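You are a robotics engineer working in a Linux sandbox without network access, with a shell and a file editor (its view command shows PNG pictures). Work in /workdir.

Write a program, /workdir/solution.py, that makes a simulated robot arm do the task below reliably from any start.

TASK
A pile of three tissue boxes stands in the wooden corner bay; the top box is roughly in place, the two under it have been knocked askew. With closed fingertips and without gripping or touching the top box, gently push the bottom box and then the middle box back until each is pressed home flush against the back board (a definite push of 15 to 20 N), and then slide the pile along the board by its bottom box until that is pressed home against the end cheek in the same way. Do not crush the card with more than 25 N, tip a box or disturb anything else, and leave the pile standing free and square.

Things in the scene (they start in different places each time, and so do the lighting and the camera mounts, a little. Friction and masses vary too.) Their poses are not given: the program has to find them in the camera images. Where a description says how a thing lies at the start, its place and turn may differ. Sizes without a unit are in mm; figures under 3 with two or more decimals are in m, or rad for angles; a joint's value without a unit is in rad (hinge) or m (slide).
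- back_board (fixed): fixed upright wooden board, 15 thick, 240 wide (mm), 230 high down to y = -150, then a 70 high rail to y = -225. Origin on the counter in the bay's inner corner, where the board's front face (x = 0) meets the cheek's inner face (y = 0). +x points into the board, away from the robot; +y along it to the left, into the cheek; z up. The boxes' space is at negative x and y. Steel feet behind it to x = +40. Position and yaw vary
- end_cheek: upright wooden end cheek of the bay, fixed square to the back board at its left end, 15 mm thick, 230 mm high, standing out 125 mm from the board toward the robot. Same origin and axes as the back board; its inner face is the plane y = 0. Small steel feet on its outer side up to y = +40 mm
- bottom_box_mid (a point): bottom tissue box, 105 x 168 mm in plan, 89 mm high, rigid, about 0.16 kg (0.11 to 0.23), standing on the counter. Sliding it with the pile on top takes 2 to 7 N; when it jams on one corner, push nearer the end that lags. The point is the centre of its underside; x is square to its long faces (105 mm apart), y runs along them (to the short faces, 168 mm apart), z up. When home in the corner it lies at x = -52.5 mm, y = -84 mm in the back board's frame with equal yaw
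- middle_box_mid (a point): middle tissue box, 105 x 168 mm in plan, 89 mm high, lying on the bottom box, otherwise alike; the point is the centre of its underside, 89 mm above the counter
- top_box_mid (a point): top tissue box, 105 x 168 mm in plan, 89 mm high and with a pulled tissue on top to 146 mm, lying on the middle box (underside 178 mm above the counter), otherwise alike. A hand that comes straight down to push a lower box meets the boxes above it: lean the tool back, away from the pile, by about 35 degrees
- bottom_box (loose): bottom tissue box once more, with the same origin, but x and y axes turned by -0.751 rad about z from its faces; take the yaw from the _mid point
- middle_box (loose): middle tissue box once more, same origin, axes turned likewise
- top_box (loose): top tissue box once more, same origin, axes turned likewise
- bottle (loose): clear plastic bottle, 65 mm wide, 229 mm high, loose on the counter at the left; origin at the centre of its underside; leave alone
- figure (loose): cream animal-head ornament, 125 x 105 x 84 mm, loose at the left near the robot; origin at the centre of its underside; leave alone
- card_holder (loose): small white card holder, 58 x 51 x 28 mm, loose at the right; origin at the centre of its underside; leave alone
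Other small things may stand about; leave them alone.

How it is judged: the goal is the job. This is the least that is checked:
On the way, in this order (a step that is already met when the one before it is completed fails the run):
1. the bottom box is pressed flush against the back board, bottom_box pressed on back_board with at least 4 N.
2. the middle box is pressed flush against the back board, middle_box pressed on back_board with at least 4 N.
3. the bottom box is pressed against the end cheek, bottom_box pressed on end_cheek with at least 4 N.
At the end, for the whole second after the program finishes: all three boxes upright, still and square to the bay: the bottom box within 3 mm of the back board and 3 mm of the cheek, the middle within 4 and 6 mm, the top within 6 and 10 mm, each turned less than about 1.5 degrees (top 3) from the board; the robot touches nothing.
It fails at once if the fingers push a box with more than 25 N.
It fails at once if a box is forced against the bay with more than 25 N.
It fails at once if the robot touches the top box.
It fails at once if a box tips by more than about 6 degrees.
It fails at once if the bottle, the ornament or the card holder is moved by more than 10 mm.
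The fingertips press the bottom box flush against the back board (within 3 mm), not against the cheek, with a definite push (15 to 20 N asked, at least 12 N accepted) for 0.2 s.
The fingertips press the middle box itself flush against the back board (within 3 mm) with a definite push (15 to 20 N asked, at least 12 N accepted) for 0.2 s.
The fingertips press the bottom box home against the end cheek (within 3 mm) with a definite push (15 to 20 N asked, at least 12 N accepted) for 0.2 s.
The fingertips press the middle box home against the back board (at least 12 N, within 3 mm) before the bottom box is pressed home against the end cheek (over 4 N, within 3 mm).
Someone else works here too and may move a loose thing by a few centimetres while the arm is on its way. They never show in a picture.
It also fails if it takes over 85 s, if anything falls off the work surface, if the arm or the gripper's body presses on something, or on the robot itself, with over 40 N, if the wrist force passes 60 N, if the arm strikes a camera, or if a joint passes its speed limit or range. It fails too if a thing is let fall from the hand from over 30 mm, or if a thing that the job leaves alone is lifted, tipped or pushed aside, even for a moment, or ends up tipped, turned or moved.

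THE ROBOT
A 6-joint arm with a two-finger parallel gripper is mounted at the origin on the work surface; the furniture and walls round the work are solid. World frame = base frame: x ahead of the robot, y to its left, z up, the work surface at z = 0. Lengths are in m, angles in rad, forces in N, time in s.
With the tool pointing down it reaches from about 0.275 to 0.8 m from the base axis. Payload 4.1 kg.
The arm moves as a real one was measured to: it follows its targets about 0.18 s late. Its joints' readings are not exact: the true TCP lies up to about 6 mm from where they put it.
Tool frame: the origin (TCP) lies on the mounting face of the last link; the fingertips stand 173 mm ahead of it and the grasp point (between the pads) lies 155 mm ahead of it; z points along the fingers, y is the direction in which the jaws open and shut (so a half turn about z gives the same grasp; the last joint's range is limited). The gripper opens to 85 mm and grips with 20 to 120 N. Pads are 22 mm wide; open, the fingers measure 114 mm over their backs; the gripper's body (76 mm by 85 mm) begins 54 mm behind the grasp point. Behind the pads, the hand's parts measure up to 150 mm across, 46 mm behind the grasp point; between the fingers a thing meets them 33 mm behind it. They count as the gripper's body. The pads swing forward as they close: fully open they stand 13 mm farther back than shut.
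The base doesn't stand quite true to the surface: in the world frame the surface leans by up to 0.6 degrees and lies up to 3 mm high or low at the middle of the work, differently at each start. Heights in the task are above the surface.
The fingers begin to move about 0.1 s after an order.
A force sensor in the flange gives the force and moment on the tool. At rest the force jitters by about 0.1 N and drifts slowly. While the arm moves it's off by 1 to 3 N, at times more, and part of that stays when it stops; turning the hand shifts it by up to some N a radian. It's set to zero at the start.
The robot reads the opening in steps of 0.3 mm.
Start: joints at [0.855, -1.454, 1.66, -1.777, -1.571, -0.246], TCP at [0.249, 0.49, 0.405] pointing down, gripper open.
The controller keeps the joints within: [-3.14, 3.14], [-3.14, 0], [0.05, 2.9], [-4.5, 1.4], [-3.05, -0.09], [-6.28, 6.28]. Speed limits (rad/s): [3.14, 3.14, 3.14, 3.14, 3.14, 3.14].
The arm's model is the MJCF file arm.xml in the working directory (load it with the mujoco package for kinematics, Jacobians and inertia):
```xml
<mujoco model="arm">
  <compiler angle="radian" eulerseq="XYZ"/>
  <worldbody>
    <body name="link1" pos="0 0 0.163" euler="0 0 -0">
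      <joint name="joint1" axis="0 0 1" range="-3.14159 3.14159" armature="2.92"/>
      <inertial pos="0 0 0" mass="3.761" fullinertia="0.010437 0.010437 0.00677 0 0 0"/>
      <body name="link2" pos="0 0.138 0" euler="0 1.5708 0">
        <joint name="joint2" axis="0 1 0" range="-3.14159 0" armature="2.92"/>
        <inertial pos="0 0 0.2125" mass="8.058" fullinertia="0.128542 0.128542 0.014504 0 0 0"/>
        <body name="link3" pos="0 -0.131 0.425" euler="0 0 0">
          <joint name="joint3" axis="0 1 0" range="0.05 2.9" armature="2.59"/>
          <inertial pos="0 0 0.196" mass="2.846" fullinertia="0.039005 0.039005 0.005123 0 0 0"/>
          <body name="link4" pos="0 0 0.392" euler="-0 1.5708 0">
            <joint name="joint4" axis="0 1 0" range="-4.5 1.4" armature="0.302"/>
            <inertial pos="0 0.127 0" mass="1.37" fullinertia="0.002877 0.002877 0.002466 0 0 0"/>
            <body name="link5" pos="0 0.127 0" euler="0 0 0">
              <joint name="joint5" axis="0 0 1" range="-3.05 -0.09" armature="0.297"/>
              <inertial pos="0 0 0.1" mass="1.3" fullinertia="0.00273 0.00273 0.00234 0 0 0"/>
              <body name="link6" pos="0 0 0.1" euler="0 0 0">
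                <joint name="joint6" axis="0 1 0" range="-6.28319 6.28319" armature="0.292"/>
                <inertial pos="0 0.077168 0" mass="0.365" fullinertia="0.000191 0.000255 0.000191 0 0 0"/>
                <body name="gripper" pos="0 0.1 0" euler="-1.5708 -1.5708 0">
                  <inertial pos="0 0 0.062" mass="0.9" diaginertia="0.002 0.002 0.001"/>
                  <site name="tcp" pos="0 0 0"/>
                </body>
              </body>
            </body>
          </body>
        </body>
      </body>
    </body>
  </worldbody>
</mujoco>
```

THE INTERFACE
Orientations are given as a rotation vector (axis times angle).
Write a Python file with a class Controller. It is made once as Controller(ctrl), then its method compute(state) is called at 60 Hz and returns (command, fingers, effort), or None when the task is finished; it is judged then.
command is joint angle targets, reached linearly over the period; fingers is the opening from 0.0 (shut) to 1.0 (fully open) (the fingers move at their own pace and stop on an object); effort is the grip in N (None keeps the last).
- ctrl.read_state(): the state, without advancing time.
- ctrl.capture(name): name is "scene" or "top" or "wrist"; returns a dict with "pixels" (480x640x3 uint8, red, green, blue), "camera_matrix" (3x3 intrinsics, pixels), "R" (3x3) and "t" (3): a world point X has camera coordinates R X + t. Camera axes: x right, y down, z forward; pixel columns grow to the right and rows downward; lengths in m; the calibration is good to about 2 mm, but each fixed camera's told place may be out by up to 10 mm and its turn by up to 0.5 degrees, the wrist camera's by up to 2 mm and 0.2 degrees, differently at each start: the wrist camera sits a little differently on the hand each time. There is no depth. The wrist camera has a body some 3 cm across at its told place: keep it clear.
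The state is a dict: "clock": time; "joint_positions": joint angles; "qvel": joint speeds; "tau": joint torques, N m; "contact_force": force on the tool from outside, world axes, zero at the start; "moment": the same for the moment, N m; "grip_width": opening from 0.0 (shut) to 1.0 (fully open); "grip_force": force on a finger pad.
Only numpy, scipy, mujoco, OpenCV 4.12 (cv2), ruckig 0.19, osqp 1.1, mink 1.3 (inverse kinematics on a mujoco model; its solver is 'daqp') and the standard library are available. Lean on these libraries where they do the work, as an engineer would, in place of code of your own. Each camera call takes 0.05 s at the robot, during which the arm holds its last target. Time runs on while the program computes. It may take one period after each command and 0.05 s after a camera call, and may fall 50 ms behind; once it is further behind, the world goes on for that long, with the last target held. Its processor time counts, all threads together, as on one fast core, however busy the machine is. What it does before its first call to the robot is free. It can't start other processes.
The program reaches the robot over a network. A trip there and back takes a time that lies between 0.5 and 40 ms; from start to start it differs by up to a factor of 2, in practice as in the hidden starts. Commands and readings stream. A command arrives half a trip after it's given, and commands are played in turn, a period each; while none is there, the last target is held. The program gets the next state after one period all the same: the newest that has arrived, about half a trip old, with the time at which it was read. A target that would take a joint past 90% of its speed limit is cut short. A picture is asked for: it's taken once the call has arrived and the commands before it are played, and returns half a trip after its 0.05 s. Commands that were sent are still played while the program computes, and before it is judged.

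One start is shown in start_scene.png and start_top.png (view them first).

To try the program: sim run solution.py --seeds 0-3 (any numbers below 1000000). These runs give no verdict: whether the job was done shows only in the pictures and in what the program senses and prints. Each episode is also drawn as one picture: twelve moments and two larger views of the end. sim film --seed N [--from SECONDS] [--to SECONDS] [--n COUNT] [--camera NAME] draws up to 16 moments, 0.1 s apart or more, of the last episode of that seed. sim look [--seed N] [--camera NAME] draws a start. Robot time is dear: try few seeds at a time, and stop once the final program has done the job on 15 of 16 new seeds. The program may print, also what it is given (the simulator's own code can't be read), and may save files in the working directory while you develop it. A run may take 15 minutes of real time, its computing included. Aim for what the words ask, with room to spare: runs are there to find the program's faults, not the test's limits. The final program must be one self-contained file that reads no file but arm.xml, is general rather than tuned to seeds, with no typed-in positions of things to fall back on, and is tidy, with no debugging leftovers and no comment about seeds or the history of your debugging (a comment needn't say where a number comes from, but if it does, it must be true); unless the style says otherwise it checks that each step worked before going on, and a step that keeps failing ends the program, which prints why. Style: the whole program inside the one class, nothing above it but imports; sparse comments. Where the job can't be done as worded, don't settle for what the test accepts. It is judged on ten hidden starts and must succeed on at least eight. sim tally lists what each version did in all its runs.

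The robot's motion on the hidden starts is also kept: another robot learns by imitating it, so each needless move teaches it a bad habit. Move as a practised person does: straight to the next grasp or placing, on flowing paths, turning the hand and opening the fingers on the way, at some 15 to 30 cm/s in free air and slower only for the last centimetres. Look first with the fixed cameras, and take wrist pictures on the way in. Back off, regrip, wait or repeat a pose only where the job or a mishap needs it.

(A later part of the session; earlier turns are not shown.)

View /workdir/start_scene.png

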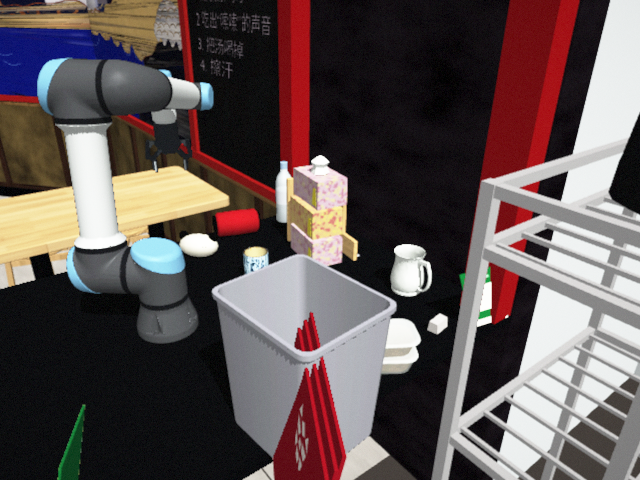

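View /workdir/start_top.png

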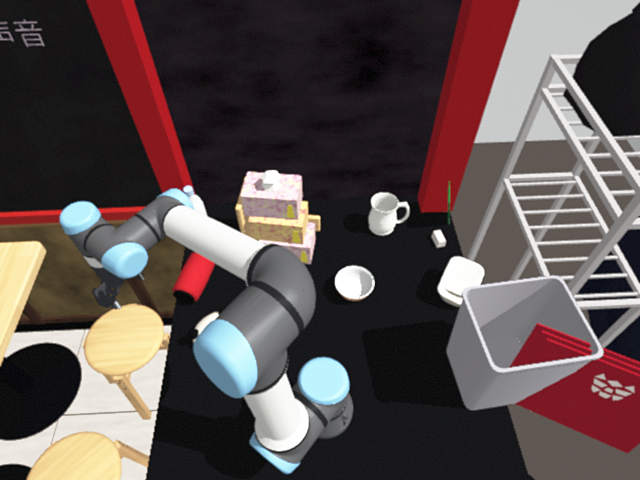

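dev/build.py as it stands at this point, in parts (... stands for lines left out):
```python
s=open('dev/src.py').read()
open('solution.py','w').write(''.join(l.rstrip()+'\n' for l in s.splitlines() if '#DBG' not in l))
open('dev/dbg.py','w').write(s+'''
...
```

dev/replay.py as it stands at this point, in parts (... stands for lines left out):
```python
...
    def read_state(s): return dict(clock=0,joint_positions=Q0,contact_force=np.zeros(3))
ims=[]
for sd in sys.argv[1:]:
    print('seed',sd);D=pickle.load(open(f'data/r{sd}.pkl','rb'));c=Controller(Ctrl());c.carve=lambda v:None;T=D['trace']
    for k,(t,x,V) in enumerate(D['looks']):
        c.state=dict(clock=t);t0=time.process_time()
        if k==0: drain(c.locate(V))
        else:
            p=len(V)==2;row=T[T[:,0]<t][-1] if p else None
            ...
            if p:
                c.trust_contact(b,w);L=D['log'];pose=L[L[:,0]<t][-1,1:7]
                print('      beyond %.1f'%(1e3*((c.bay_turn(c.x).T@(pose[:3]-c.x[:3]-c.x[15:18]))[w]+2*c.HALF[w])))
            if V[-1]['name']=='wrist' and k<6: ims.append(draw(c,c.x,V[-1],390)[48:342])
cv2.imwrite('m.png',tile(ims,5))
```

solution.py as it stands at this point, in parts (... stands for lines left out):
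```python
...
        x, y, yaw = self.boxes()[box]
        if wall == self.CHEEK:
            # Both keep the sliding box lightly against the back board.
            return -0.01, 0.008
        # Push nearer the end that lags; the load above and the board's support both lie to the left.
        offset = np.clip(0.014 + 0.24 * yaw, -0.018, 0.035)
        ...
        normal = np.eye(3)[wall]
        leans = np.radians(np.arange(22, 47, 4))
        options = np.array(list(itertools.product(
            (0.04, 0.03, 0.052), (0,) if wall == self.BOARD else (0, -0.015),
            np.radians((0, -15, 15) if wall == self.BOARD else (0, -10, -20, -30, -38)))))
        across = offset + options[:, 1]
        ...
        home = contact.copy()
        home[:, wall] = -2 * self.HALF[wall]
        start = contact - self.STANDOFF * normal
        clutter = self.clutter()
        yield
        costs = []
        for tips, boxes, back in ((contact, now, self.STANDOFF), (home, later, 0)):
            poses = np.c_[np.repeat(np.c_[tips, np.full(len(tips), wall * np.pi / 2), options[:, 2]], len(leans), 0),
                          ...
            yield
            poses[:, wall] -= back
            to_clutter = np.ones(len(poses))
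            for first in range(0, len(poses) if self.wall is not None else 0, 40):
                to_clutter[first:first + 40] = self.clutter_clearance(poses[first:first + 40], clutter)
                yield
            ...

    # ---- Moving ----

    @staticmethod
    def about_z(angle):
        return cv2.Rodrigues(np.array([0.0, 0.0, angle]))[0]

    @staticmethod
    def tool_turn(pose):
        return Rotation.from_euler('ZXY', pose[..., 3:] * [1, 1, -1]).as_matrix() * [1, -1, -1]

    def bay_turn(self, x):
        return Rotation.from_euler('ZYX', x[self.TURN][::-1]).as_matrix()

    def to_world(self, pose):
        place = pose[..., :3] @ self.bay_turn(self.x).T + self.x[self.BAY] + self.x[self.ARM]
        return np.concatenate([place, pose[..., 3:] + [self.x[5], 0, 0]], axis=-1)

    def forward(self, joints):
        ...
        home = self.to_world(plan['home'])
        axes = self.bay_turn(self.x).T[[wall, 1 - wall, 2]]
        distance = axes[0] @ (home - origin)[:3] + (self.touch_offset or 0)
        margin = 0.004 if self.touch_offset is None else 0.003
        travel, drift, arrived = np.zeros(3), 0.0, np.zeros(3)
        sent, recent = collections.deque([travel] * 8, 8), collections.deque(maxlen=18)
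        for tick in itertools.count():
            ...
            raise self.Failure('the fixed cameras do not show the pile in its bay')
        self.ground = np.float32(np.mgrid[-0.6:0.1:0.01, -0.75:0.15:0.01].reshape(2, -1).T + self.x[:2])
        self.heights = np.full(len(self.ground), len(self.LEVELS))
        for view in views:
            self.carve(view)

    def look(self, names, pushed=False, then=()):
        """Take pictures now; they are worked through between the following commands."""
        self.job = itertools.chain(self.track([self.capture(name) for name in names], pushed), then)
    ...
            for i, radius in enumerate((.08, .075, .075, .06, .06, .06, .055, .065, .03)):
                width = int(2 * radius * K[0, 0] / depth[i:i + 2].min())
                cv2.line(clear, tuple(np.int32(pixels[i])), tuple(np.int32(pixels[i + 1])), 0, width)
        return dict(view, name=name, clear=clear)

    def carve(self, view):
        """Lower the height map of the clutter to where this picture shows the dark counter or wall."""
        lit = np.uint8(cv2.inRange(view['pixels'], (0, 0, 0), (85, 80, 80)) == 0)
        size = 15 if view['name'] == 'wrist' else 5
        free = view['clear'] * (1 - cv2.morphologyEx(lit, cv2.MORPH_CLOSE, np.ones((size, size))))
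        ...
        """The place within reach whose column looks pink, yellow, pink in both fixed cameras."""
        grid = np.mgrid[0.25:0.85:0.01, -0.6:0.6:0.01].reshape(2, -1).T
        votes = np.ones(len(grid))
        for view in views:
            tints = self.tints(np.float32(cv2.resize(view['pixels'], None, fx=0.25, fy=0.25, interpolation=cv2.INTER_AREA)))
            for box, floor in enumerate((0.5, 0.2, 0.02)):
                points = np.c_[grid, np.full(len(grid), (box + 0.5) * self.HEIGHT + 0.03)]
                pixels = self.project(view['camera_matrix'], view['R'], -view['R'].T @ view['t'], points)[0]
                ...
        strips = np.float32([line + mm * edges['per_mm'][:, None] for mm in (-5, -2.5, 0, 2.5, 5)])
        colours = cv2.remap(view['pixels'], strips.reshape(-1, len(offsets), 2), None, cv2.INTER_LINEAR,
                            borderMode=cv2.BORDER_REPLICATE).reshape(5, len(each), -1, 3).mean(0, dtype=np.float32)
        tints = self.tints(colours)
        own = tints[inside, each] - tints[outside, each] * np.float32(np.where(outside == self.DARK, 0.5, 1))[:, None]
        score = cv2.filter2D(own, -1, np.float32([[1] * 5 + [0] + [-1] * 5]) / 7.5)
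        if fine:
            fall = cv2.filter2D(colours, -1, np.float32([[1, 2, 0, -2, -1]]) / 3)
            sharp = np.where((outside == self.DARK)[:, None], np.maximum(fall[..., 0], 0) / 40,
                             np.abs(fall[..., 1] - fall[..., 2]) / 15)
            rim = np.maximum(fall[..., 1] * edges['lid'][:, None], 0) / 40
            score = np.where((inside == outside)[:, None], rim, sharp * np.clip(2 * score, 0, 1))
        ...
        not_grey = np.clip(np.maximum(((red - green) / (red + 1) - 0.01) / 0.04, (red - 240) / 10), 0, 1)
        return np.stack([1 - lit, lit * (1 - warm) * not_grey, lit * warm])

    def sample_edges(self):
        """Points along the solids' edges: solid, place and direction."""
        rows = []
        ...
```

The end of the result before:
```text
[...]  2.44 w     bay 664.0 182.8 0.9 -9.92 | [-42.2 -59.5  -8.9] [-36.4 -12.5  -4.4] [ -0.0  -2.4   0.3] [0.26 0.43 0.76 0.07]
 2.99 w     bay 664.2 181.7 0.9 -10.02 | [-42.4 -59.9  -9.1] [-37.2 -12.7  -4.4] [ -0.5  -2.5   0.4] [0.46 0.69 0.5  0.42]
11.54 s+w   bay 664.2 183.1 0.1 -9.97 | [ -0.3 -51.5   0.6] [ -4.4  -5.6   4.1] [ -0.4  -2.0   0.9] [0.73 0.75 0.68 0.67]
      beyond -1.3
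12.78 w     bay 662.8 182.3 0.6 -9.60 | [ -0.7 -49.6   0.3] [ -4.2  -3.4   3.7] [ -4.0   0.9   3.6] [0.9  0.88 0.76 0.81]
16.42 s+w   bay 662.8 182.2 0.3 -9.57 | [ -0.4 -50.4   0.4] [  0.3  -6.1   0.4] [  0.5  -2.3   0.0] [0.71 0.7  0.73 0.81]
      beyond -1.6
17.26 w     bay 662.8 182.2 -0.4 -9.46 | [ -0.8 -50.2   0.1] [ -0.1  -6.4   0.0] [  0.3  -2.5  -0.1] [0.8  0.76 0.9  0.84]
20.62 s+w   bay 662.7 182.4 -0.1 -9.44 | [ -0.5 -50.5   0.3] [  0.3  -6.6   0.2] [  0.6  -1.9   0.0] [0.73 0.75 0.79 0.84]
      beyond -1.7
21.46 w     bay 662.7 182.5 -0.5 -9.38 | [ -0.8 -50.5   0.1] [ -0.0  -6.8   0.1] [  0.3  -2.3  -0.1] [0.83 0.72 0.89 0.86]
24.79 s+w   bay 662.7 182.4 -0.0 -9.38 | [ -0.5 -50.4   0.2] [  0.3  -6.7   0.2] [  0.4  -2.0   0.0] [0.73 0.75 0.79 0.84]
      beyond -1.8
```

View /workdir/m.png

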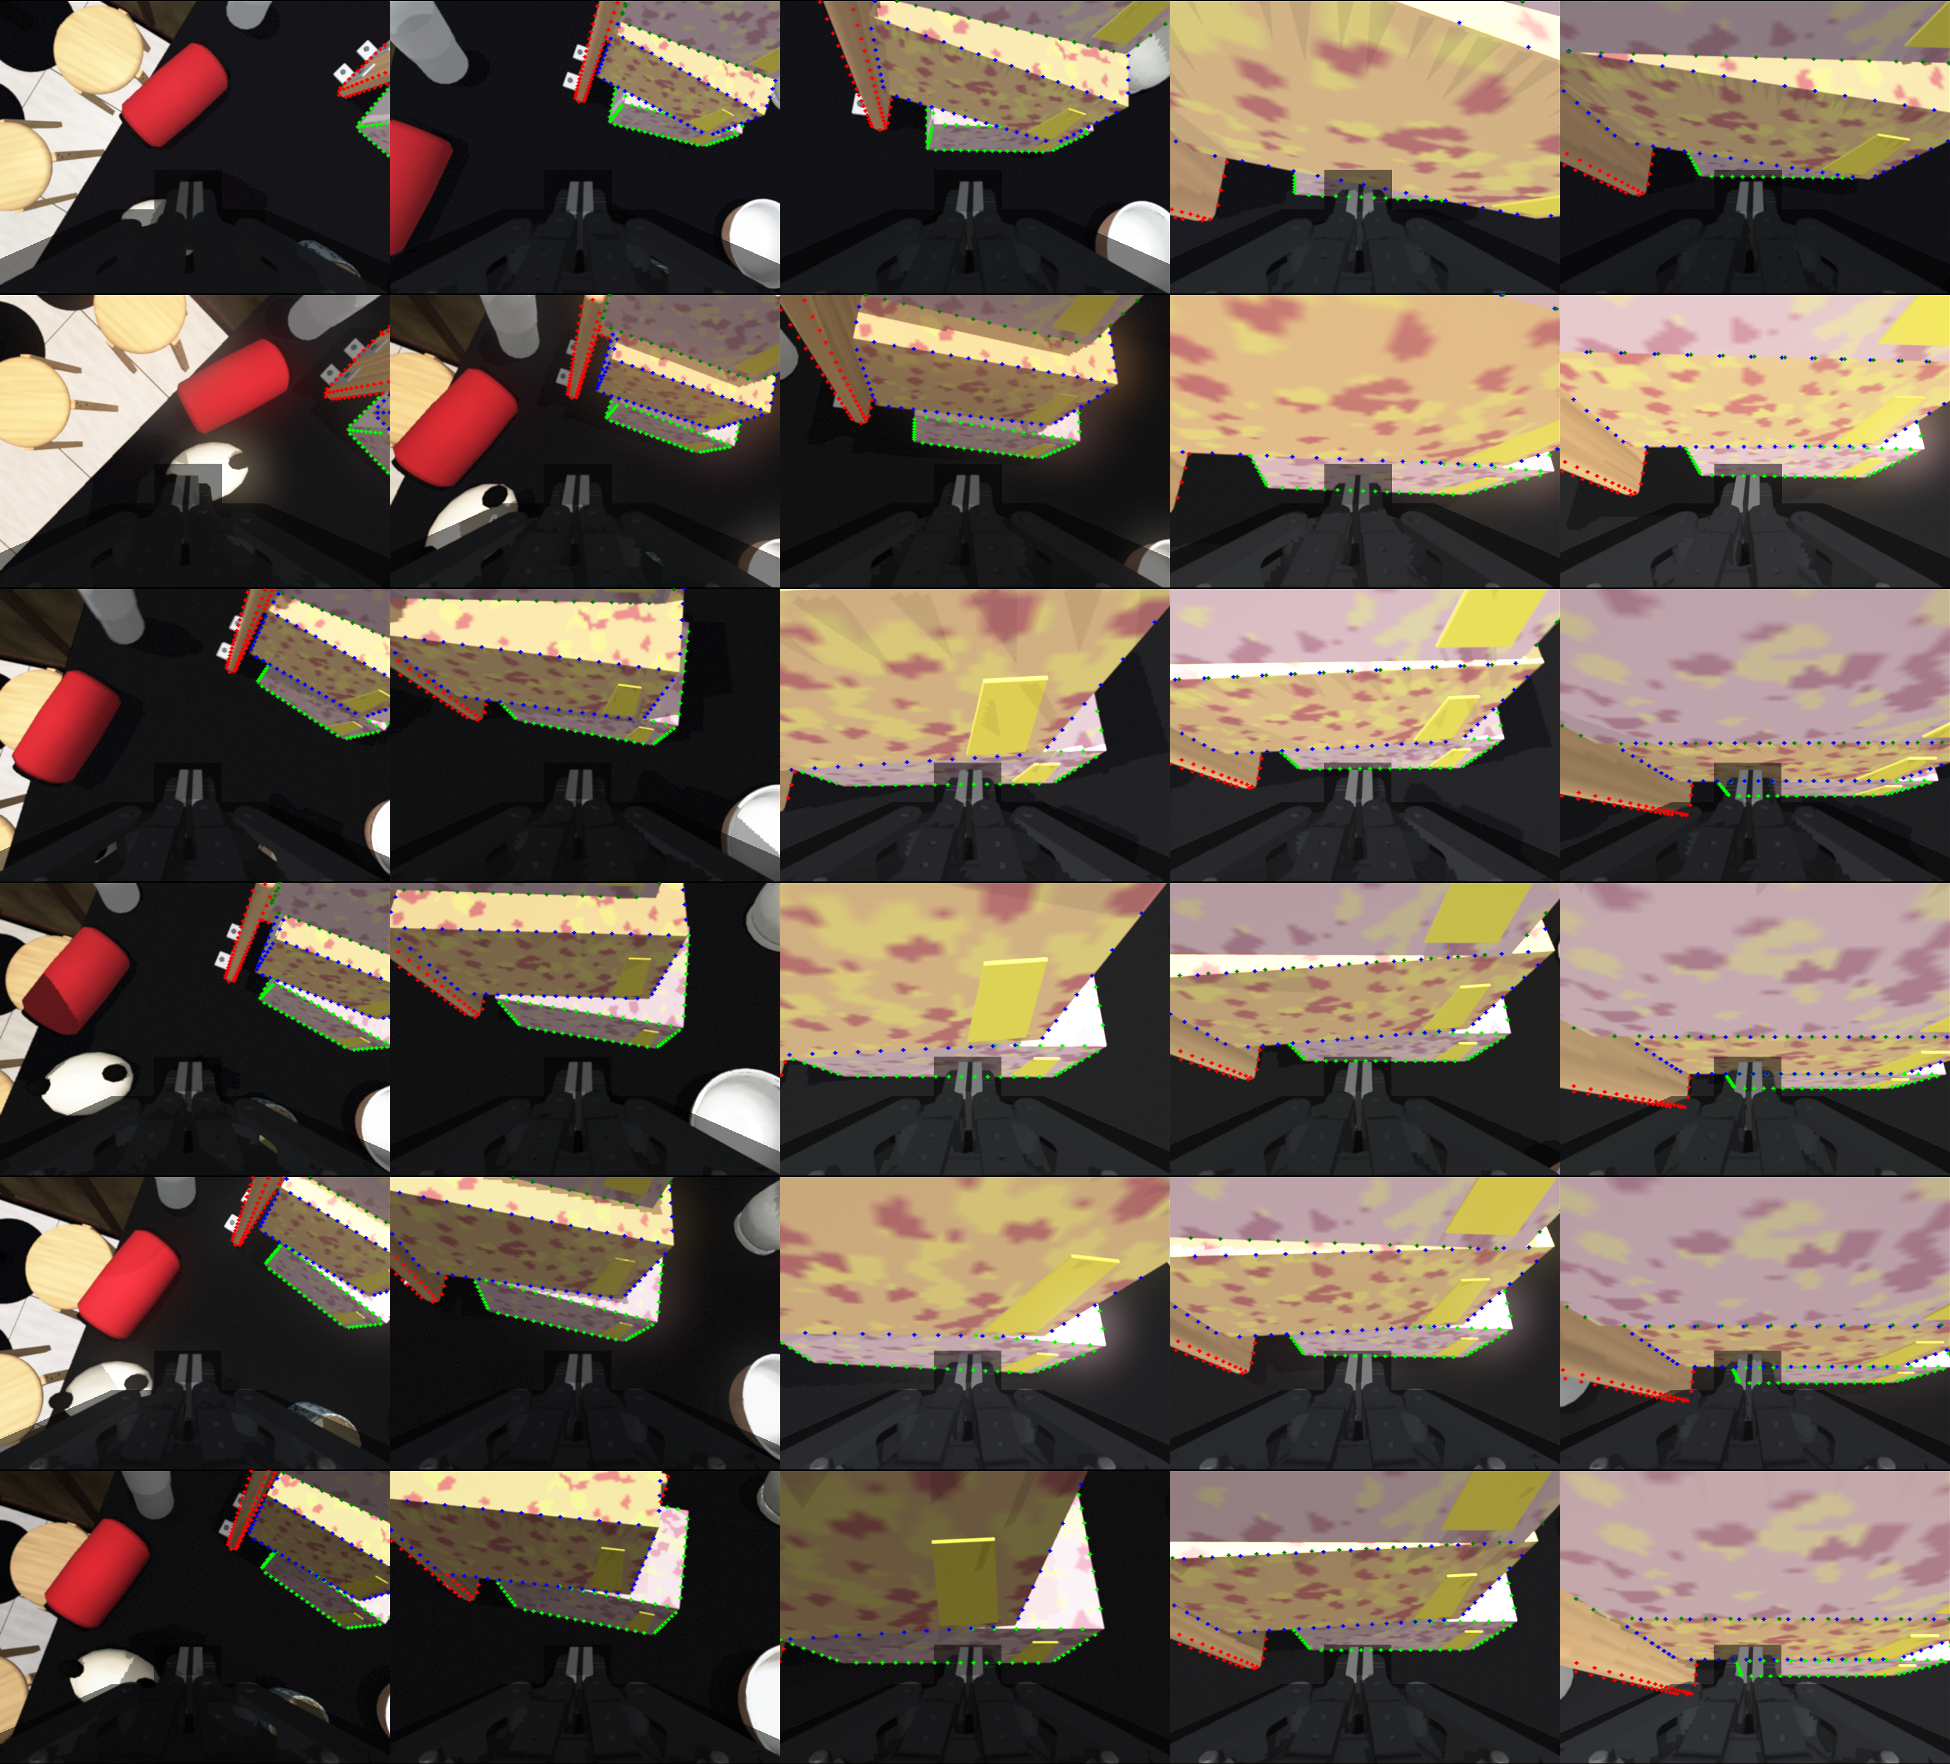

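```bash
cd /workdir; python - <<'E'
s=open('dev/src.py').read()
a=s.index("    @staticmethod\n    def tints");b=s.index("    def sample_edges")
s=s[:a]+'''    @staticmethod
    def tints(colours, dark):
        """How far each colour counts as dark, pink or warm (yellow box and wood); burnt-out white may be either."""
        red, green, blue = np.moveaxis(colours, -1, 0)
        lit = np.clip(2 * (green / dark - 1), 0, 1)
        warm = np.clip(((green - blue) / (red + 1) - 0.08) / 0.08, 0, 1)
        pink = (1 - warm) * np.clip(((red - green) / (red + 1) - 0.01) / 0.04, 0, 1)
        burnt = np.clip((red - 240) / 10, 0, 1) * (1 - warm - pink)
        return np.stack([1 - lit, lit * (pink + 0.6 * burnt), lit * (warm + 0.6 * burnt)])

'''+s[b:]
s=s.replace("tints = self.tints(colours)","tints = self.tints(colours, view['dark'])")
s=s.replace("""            tints = self.tints(np.float32(cv2.resize(view['pixels'], None, fx=0.25, fy=0.25, interpolation=cv2.INTER_AREA)))
""","""            small = cv2.resize(view['pixels'], None, fx=0.25, fy=0.25, interpolation=cv2.INTER_AREA)
            tints = self.tints(np.float32(small), view['dark'])
""")
s=s.replace("np.abs(fall[..., 1] - fall[..., 2]) / 15)","np.abs(fall[..., 1] - fall[..., 2]) / 15 + np.abs(fall[..., 1]) / 120)")
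s=s.replace("        return dict(view, name=name, clear=clear)\n","""        return dict(view, name=name, clear=clear, dark=self.dark_level(name, view['pixels'], clear))

    @staticmethod
    def dark_level(name, pixels, clear):
        \"\"\"Green level that parts the black counter from things; the wrist camera's exposure varies widely.\"\"\"
        if name != 'wrist':
            return 60.0
        return float(np.clip(1.5 * np.percentile(pixels[::8, ::8, 1][clear[::8, ::8] > 0], 10) + 12, 30, 60))
""")
s=s.replace("cv2.inRange(view['pixels'], (0, 0, 0), (85, 80, 80))","cv2.inRange(view['pixels'], (0, 0, 0), (1.3 * view['dark'],) * 3)")
s=s.replace("""        for view in views:
            self.carve(view)

    def look""","""        self.uncarved = views

    def look""")
s=s.replace("""        for view in views:
            self.carve(view)
            yield
""","""        # The first fixed pictures wait until a wrist picture has corrected their cameras.
        for view in self.uncarved + views:
            self.carve(view)
            yield
        self.uncarved = []
""")
s=s.replace("""        clutter = self.clutter()
        yield
""","""        clutter = None if self.uncarved else self.clutter()
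        yield
""").replace("len(poses) if self.wall is not None else 0","len(poses) if clutter else 0")
s=s.replace("""        margin = 0.004 if self.touch_offset is None else 0.003
""","""        margin = 0.012 if self.agreement[box] < 0.55 else 0.004 if self.touch_offset is None else 0.0025
""")
s=s.replace("(0.04, 0.03, 0.052), (0,)","(0.04, 0.03, 0.052) if wall == self.BOARD else (0.052,), (0,)")
s=s.replace("return -0.01, 0.008","return -0.014, 0.008").replace("else (0, -0.015)","else (0, -0.012)")
open('dev/src.py','w').write(s)
s=open('dev/replay.py').read()
s=s.replace("c.carve=lambda v:None;","c.ground=D['ground'];c.heights=np.full(len(c.ground),len(c.LEVELS));")
s=s.replace("        if k==0: drain(c.locate(V))","        for v in V: v['dark']=c.dark_level(v['name'],v['pixels'],v['clear'])\n        if k==0: drain(c.locate(V));c.uncarved=V")
s=s.replace("            if V[-1]['name']=='wrist' and k<6: ims.append(draw(c,c.x,V[-1],390)[48:342])","""            if k in(1,2,5):
                h=np.r_[0,c.LEVELS+.007][c.heights];im=cv2.resize(cv2.applyColorMap(np.uint8(np.clip(h.reshape(70,90)[::-1,::-1]*1400,0,255)),cv2.COLORMAP_TURBO),None,fx=6,fy=6,interpolation=0);g=c.ground[-1]+c.x[15:17]
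                for px,py,r in((.635,-.243,.057),(.312,.073,.036),(.372,-.11,.062)): cv2.circle(im,(int((g[1]-py)*600+3),int((g[0]-px)*600+3)),int(r*600),(255,255,255),1)
                ims.append(im[:350])
    print('dark',[int(l[2][-1]['dark']) for l in D['looks']])""").replace("tile(ims,5)","tile(ims,3)")
open('dev/replay.py','w').write(s)
E
python dev/build.py; python dev/replay.py 0 1 2 3 4 5
```

View /workdir/m.png

```text
seed 0
 0.00 s+t   bay 689.4 118.6 0.3 -14.82 | [-30.5 -45.6   5.7] [-28.8 -13.1  -9.2] [  0.2  -7.7   0.4] [0.61 0.77 0.78 0.83]
 1.97 w     bay 694.2 120.9 0.7 -14.60 | [-30.3 -45.2   5.4] [-28.9 -13.0  -9.4] [  0.3  -7.5   0.3] [0.87 0.5  0.5  0.55]
 2.64 w     bay 691.9 121.8 3.2 -14.61 | [-30.3 -44.6   5.3] [-28.7 -12.6  -9.5] [  0.1  -7.6   0.2] [0.89 0.81 0.89 0.34]
 3.21 w     bay 692.4 121.3 2.9 -14.63 | [-30.4 -44.2   5.3] [-29.1 -12.6  -9.4] [ -0.4  -7.5   0.2] [0.9  0.81 0.74 0.57]
11.59 s+w   bay 692.0 121.3 2.9 -14.60 | [  0.5 -50.4   0.2] [-11.0 -15.3  -7.7] [ -0.1  -8.4   1.7] [0.71 0.71 0.81 0.78]
      beyond 4.8
12.75 w     bay 692.6 121.6 3.0 -14.52 | [ -0.3 -50.3   0.3] [-12.2 -16.9  -8.0] [ -1.7  -8.5   1.5] [0.89 0.88 0.82 0.81]
17.25 s+w   bay 692.0 121.7 3.5 -14.45 | [  0.5 -50.7   0.3] [  0.6 -17.2   0.4] [ -1.7  -9.8   2.3] [0.74 0.81 0.83 0.76]
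      beyond 4.4
19.27 w     bay 693.8 119.5 4.3 -14.27 | [  0.2 -50.7  -0.1] [  0.5 -17.1   0.1] [ -1.9  -9.8   2.2] [0.85 0.7  0.84 0.74]
19.98 w     bay 694.2 120.1 4.1 -14.26 | [  0.4 -50.9   0.0] [  0.5 -17.2   0.1] [ -1.8  -9.9   2.2] [0.74 0.89 0.5  0.77]
26.71 s+w   bay 694.6 120.3 3.5 -14.28 | [  0.6   0.4   0.0] [  0.7   0.5  -0.0] [ -2.9  -0.1   0.0] [0.84 0.83 0.82 0.67]
      beyond 4.0
28.77 s+t+w bay 694.7 119.6 3.9 -14.26 | [ -0.4  -0.3   0.0] [  0.2  -0.3  -0.3] [ -3.6  -0.0  -0.1] [0.84 0.76 0.73 0.8 ]
dark [60, 34, 33, 34, 57, 37, 51, 55, 60, 57, 60]
seed 1
 0.00 s+t   bay 649.3 269.7 -0.1 2.06 | [-37.6 -58.5  -0.9] [-27.5 -22.9   0.8] [ -0.5  -3.4  -0.0] [0.79 0.72 0.78 0.63]
 1.73 w     bay 656.5 264.0 0.1 2.08 | [-37.4 -57.7  -1.3] [-27.8 -22.6   0.8] [ -0.7  -3.1  -0.1] [0.86 0.74 0.5  0.64]
 2.40 w     bay 657.3 262.5 0.0 1.96 | [-37.3 -57.4  -1.4] [-28.2 -21.7   1.2] [  0.0  -2.7   0.2] [0.71 0.7  0.71 0.62]
 2.97 w     bay 658.3 261.9 -0.9 1.99 | [-37.9 -57.2  -1.6] [-29.0 -21.4   1.2] [ -0.8  -2.5   0.3] [0.65 0.76 0.78 0.64]
10.90 s+w   bay 658.0 262.0 -1.8 1.98 | [  0.5 -56.2   0.4] [ -0.5 -21.0   1.9] [ -0.9  -1.1   1.3] [0.86 0.75 0.73 0.61]
      beyond 3.8
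12.03 w     bay 658.2 262.5 -1.8 2.16 | [ -0.1 -56.2   0.1] [ -1.1 -21.0   1.7] [ -1.5  -1.3   1.6] [0.67 0.81 0.79 0.8 ]
16.02 s+w   bay 658.1 262.6 -1.5 2.19 | [  0.2 -56.2   0.3] [  0.6 -21.9   0.3] [  0.4  -1.1   0.3] [0.81 0.79 0.84 0.75]
      beyond 3.6
18.16 w     bay 658.9 260.1 -1.3 2.28 | [  0.4 -56.2  -0.1] [  0.3 -22.1  -0.0] [  0.4  -1.8   0.2] [0.81 0.62 0.67 0.68]
18.80 w     bay 658.5 260.3 -1.7 2.27 | [  0.5 -56.4  -0.1] [  0.6 -22.3   0.0] [  0.4  -1.8   0.2] [0.89 0.85 0.5  0.79]
25.62 s+w   bay 659.1 260.2 -1.8 2.27 | [ -0.2   0.4   0.3] [  0.2   0.1   0.0] [  0.4  -0.0  -0.0] [0.86 0.77 0.5  0.41]
      beyond 3.8
27.68 s+t+w bay 659.0 259.9 -2.4 2.30 | [ -0.2  -0.2   0.1] [ -0.4  -0.5  -0.1] [ -0.6  -0.4  -0.0] [0.87 0.78 0.79 0.62]
dark [60, 42, 37, 34, 60, 60, 60, 33, 34, 58, 58]
seed 2
 0.00 s+t   bay 690.3 143.1 0.1 -13.42 | [-33.6 -51.7  -9.0] [-34.4 -16.9  -4.9] [ -0.8  -5.2   0.9] [0.62 0.63 0.74 0.79]
 2.33 w     bay 686.4 135.5 1.2 -13.67 | [-25.4 -48.0  -9.4] [-25.3 -14.1  -6.3] [  7.4  -5.2   0.2] [0.84 0.87 0.7  0.47]
 3.15 w     bay 693.5 134.1 0.3 -14.02 | [-31.7 -48.8  -8.8] [-32.0 -15.0  -5.9] [  0.2  -5.7   0.6] [0.91 0.86 0.79 0.75]
11.28 s+w   bay 694.7 135.3 -0.2 -13.92 | [  1.1 -40.9   0.9] [ -5.1  -7.8   3.8] [ -0.9  -3.1   2.2] [0.74 0.88 0.78 0.71]
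      beyond 1.0
12.47 w     bay 694.7 137.0 -0.2 -13.40 | [  0.3 -41.4   0.3] [ -5.6  -7.8   3.3] [ -6.2   1.5   3.2] [0.91 0.85 0.82 0.81]
17.52 s+w   bay 694.6 137.0 -0.4 -13.34 | [  0.5 -41.5   0.4] [  0.6 -10.2   0.5] [  0.5  -3.8   0.3] [0.76 0.74 0.77 0.82]
      beyond 0.4
19.95 w     bay 696.3 135.7 -1.2 -13.16 | [  0.0 -42.1   0.3] [  0.3 -10.8   0.1] [  0.1  -3.7   0.1] [0.68 0.79 0.81 0.81]
24.90 s+w   bay 696.4 135.8 -1.3 -13.17 | [  0.0  -0.2   0.2] [  0.2  -0.4  -0.0] [  1.3  -0.1   0.0] [0.88 0.81 0.76 0.71]
      beyond 0.1
26.94 s+t+w bay 696.2 134.7 -1.0 -13.12 | [ -0.2  -0.7   0.1] [ -0.3  -0.9  -0.0] [  0.3  -0.1   0.3] [0.82 0.71 0.63 0.77]
dark [60, 33, 30, 51, 60, 60, 58, 60, 60]
seed 3
 0.00 s+t   bay 627.0 163.6 -0.4 -3.69 | [-42.2 -58.1  -6.7] [-27.1 -21.7  -0.3] [ -1.3  -4.5  -0.1] [0.58 0.7  0.73 0.86]
 2.26 w     bay 630.6 158.4 0.9 -3.76 | [-37.9 -56.1  -7.9] [-22.6 -19.8   0.0] [  3.2  -4.3  -0.4] [0.93 0.81 0.73 0.37]
 3.08 w     bay 635.0 156.6 0.5 -3.84 | [-42.5 -56.7  -7.8] [-27.3 -20.4   0.0] [ -1.6  -4.4  -0.5] [0.94 0.84 0.81 0.73]
10.51 s+w   bay 634.7 157.6 -0.1 -3.85 | [ -0.2 -50.5  -0.3] [ -4.6 -15.3   4.6] [ -0.9  -0.8   0.4] [0.75 0.78 0.68 0.72]
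      beyond 0.8
11.73 w     bay 635.4 157.4 -0.0 -4.11 | [ -0.3 -50.2   0.0] [ -4.8 -15.1   5.0] [ -0.0  -0.9   0.0] [0.88 0.81 0.53 0.77]
17.92 s+w   bay 635.4 157.5 -0.3 -4.10 | [ -0.0 -50.5   0.1] [  0.3 -19.1   0.2] [  0.4  -4.0  -0.1] [0.76 0.76 0.73 0.87]
      beyond 0.5
20.35 w     bay 636.7 156.0 -0.3 -4.06 | [  0.1 -50.3   0.0] [  0.2 -19.7  -0.0] [  0.1  -5.0  -0.1] [0.87 0.87 0.66 0.8 ]
25.70 s+w   bay 637.3 156.2 -0.8 -4.07 | [  0.1   0.3   0.4] [  0.1   0.4  -0.0] [  0.1   0.0  -0.0] [0.76 0.76 0.5  0.84]
      beyond 0.5
27.74 s+t+w bay 636.9 156.0 -0.8 -4.04 | [ -0.0  -0.8   0.1] [ -0.5  -0.8  -0.3] [ -1.0   0.1   0.1] [0.8  0.72 0.73 0.77]
dark [60, 33, 33, 60, 57, 60, 33, 60, 60]
seed 4
 0.00 s+t   bay 654.9 227.1 -0.0 -13.02 | [-33.2 -59.2  -6.2] [-23.9 -16.5   0.5] [  0.3  -3.8   0.5] [0.75 0.67 0.8  0.77]
 2.00 w     bay 674.3 224.8 1.9 -13.29 | [-32.8 -57.9  -6.6] [-23.3 -15.6   0.1] [  0.5  -3.0   0.5] [0.87 0.88 0.81 0.54]
 2.85 w     bay 674.2 223.2 1.5 -13.37 | [-33.1 -58.4  -6.6] [-23.7 -15.8   0.1] [ -0.2  -2.7   0.4] [0.85 0.84 0.69 0.62]
13.03 s+w   bay 674.9 223.8 1.1 -13.36 | [  0.4 -53.3   0.5] [ -3.4 -10.8   4.2] [  1.4  -1.3   1.0] [0.83 0.69 0.75 0.58]
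      beyond -0.8
14.23 w     bay 675.1 223.8 1.0 -13.12 | [ -0.5 -51.8   0.3] [ -4.5  -9.7   4.5] [ -0.2   0.1   0.4] [0.89 0.78 0.84 0.8 ]
16.50 s+w   bay 675.1 223.8 0.2 -13.16 | [ -0.1 -52.0   0.4] [  0.4 -13.3   0.5] [  0.8  -3.8   0.3] [0.86 0.68 0.86 0.81]
      beyond -1.0
17.35 w     bay 675.2 224.0 -0.2 -13.03 | [ -0.6 -52.1   0.2] [ -0.0 -13.5   0.1] [  0.3  -3.7   0.2] [0.82 0.71 0.86 0.83]
19.37 s+w   bay 675.0 224.0 0.0 -13.03 | [ -0.3 -52.3   0.3] [  0.2 -14.0   0.3] [  0.7  -4.0   0.2] [0.87 0.69 0.85 0.82]
      beyond -1.0
20.18 w     bay 675.0 224.2 -0.3 -12.98 | [ -0.5 -52.5   0.2] [ -0.1 -14.2   0.1] [  0.2  -4.0   0.1] [0.83 0.69 0.85 0.83]
22.68 s+w   bay 675.1 224.2 -0.1 -12.98 | [ -0.4 -52.4   0.3] [  0.1 -14.3   0.4] [  0.7  -4.0   0.2] [0.87 0.62 0.86 0.82]
      beyond -1.0
dark [60, 42, 30, 60, 60, 60, 60, 60, 60, 60]
seed 5
 0.00 s+t   bay 649.6 184.3 -0.3 -9.65 | [-41.8 -59.5  -8.8] [-36.7 -12.0  -3.7] [ -0.0  -2.4   0.3] [0.58 0.66 0.61 0.8 ]
 2.44 w     bay 663.3 182.5 1.4 -9.94 | [-41.5 -58.3  -9.3] [-36.1 -11.8  -4.4] [  0.2  -2.0   0.3] [0.83 0.85 0.84 0.51]
 2.99 w     bay 663.2 181.4 1.2 -9.92 | [-41.9 -58.9  -9.4] [-36.7 -12.1  -4.6] [ -0.1  -2.1   0.3] [0.91 0.88 0.5  0.65]
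11.54 s+w   bay 663.5 182.8 0.4 -9.90 | [  0.1 -50.7   0.4] [ -4.1  -5.2   4.0] [ -0.1  -1.7   0.9] [0.77 0.76 0.68 0.65]
      beyond -1.2
12.78 w     bay 663.2 182.5 0.5 -9.71 | [ -0.2 -49.8   0.1] [ -4.2  -4.2   3.9] [  0.2  -1.5   0.2] [0.88 0.84 0.58 0.77]
16.42 s+w   bay 663.0 182.2 0.2 -9.68 | [ -0.1 -50.0   0.4] [  0.3  -5.8   0.5] [  0.5  -2.6   0.1] [0.76 0.71 0.73 0.8 ]
      beyond -1.7
17.26 w     bay 663.1 182.2 -0.3 -9.59 | [ -0.5 -49.9   0.2] [ -0.0  -5.9   0.1] [  0.3  -2.8   0.0] [0.8  0.72 0.9  0.85]
20.62 s+w   bay 662.8 182.3 0.1 -9.57 | [ -0.1 -50.2   0.4] [  0.5  -6.3   0.3] [  0.6  -1.9   0.1] [0.73 0.77 0.78 0.84]
      beyond -1.7
21.46 w     bay 662.9 182.4 0.3 -9.51 | [ -0.6 -49.7   0.2] [ -0.1  -6.7   0.3] [ -0.1  -3.3   0.0] [0.83 0.77 0.9  0.87]
24.79 s+w   bay 662.8 182.4 0.3 -9.50 | [ -0.3 -50.0   0.3] [  0.4  -6.4   0.2] [  0.3  -2.1   0.1] [0.74 0.75 0.79 0.84]
      beyond -1.7
dark [60, 30, 30, 31, 51, 60, 60, 60, 60, 60]
```

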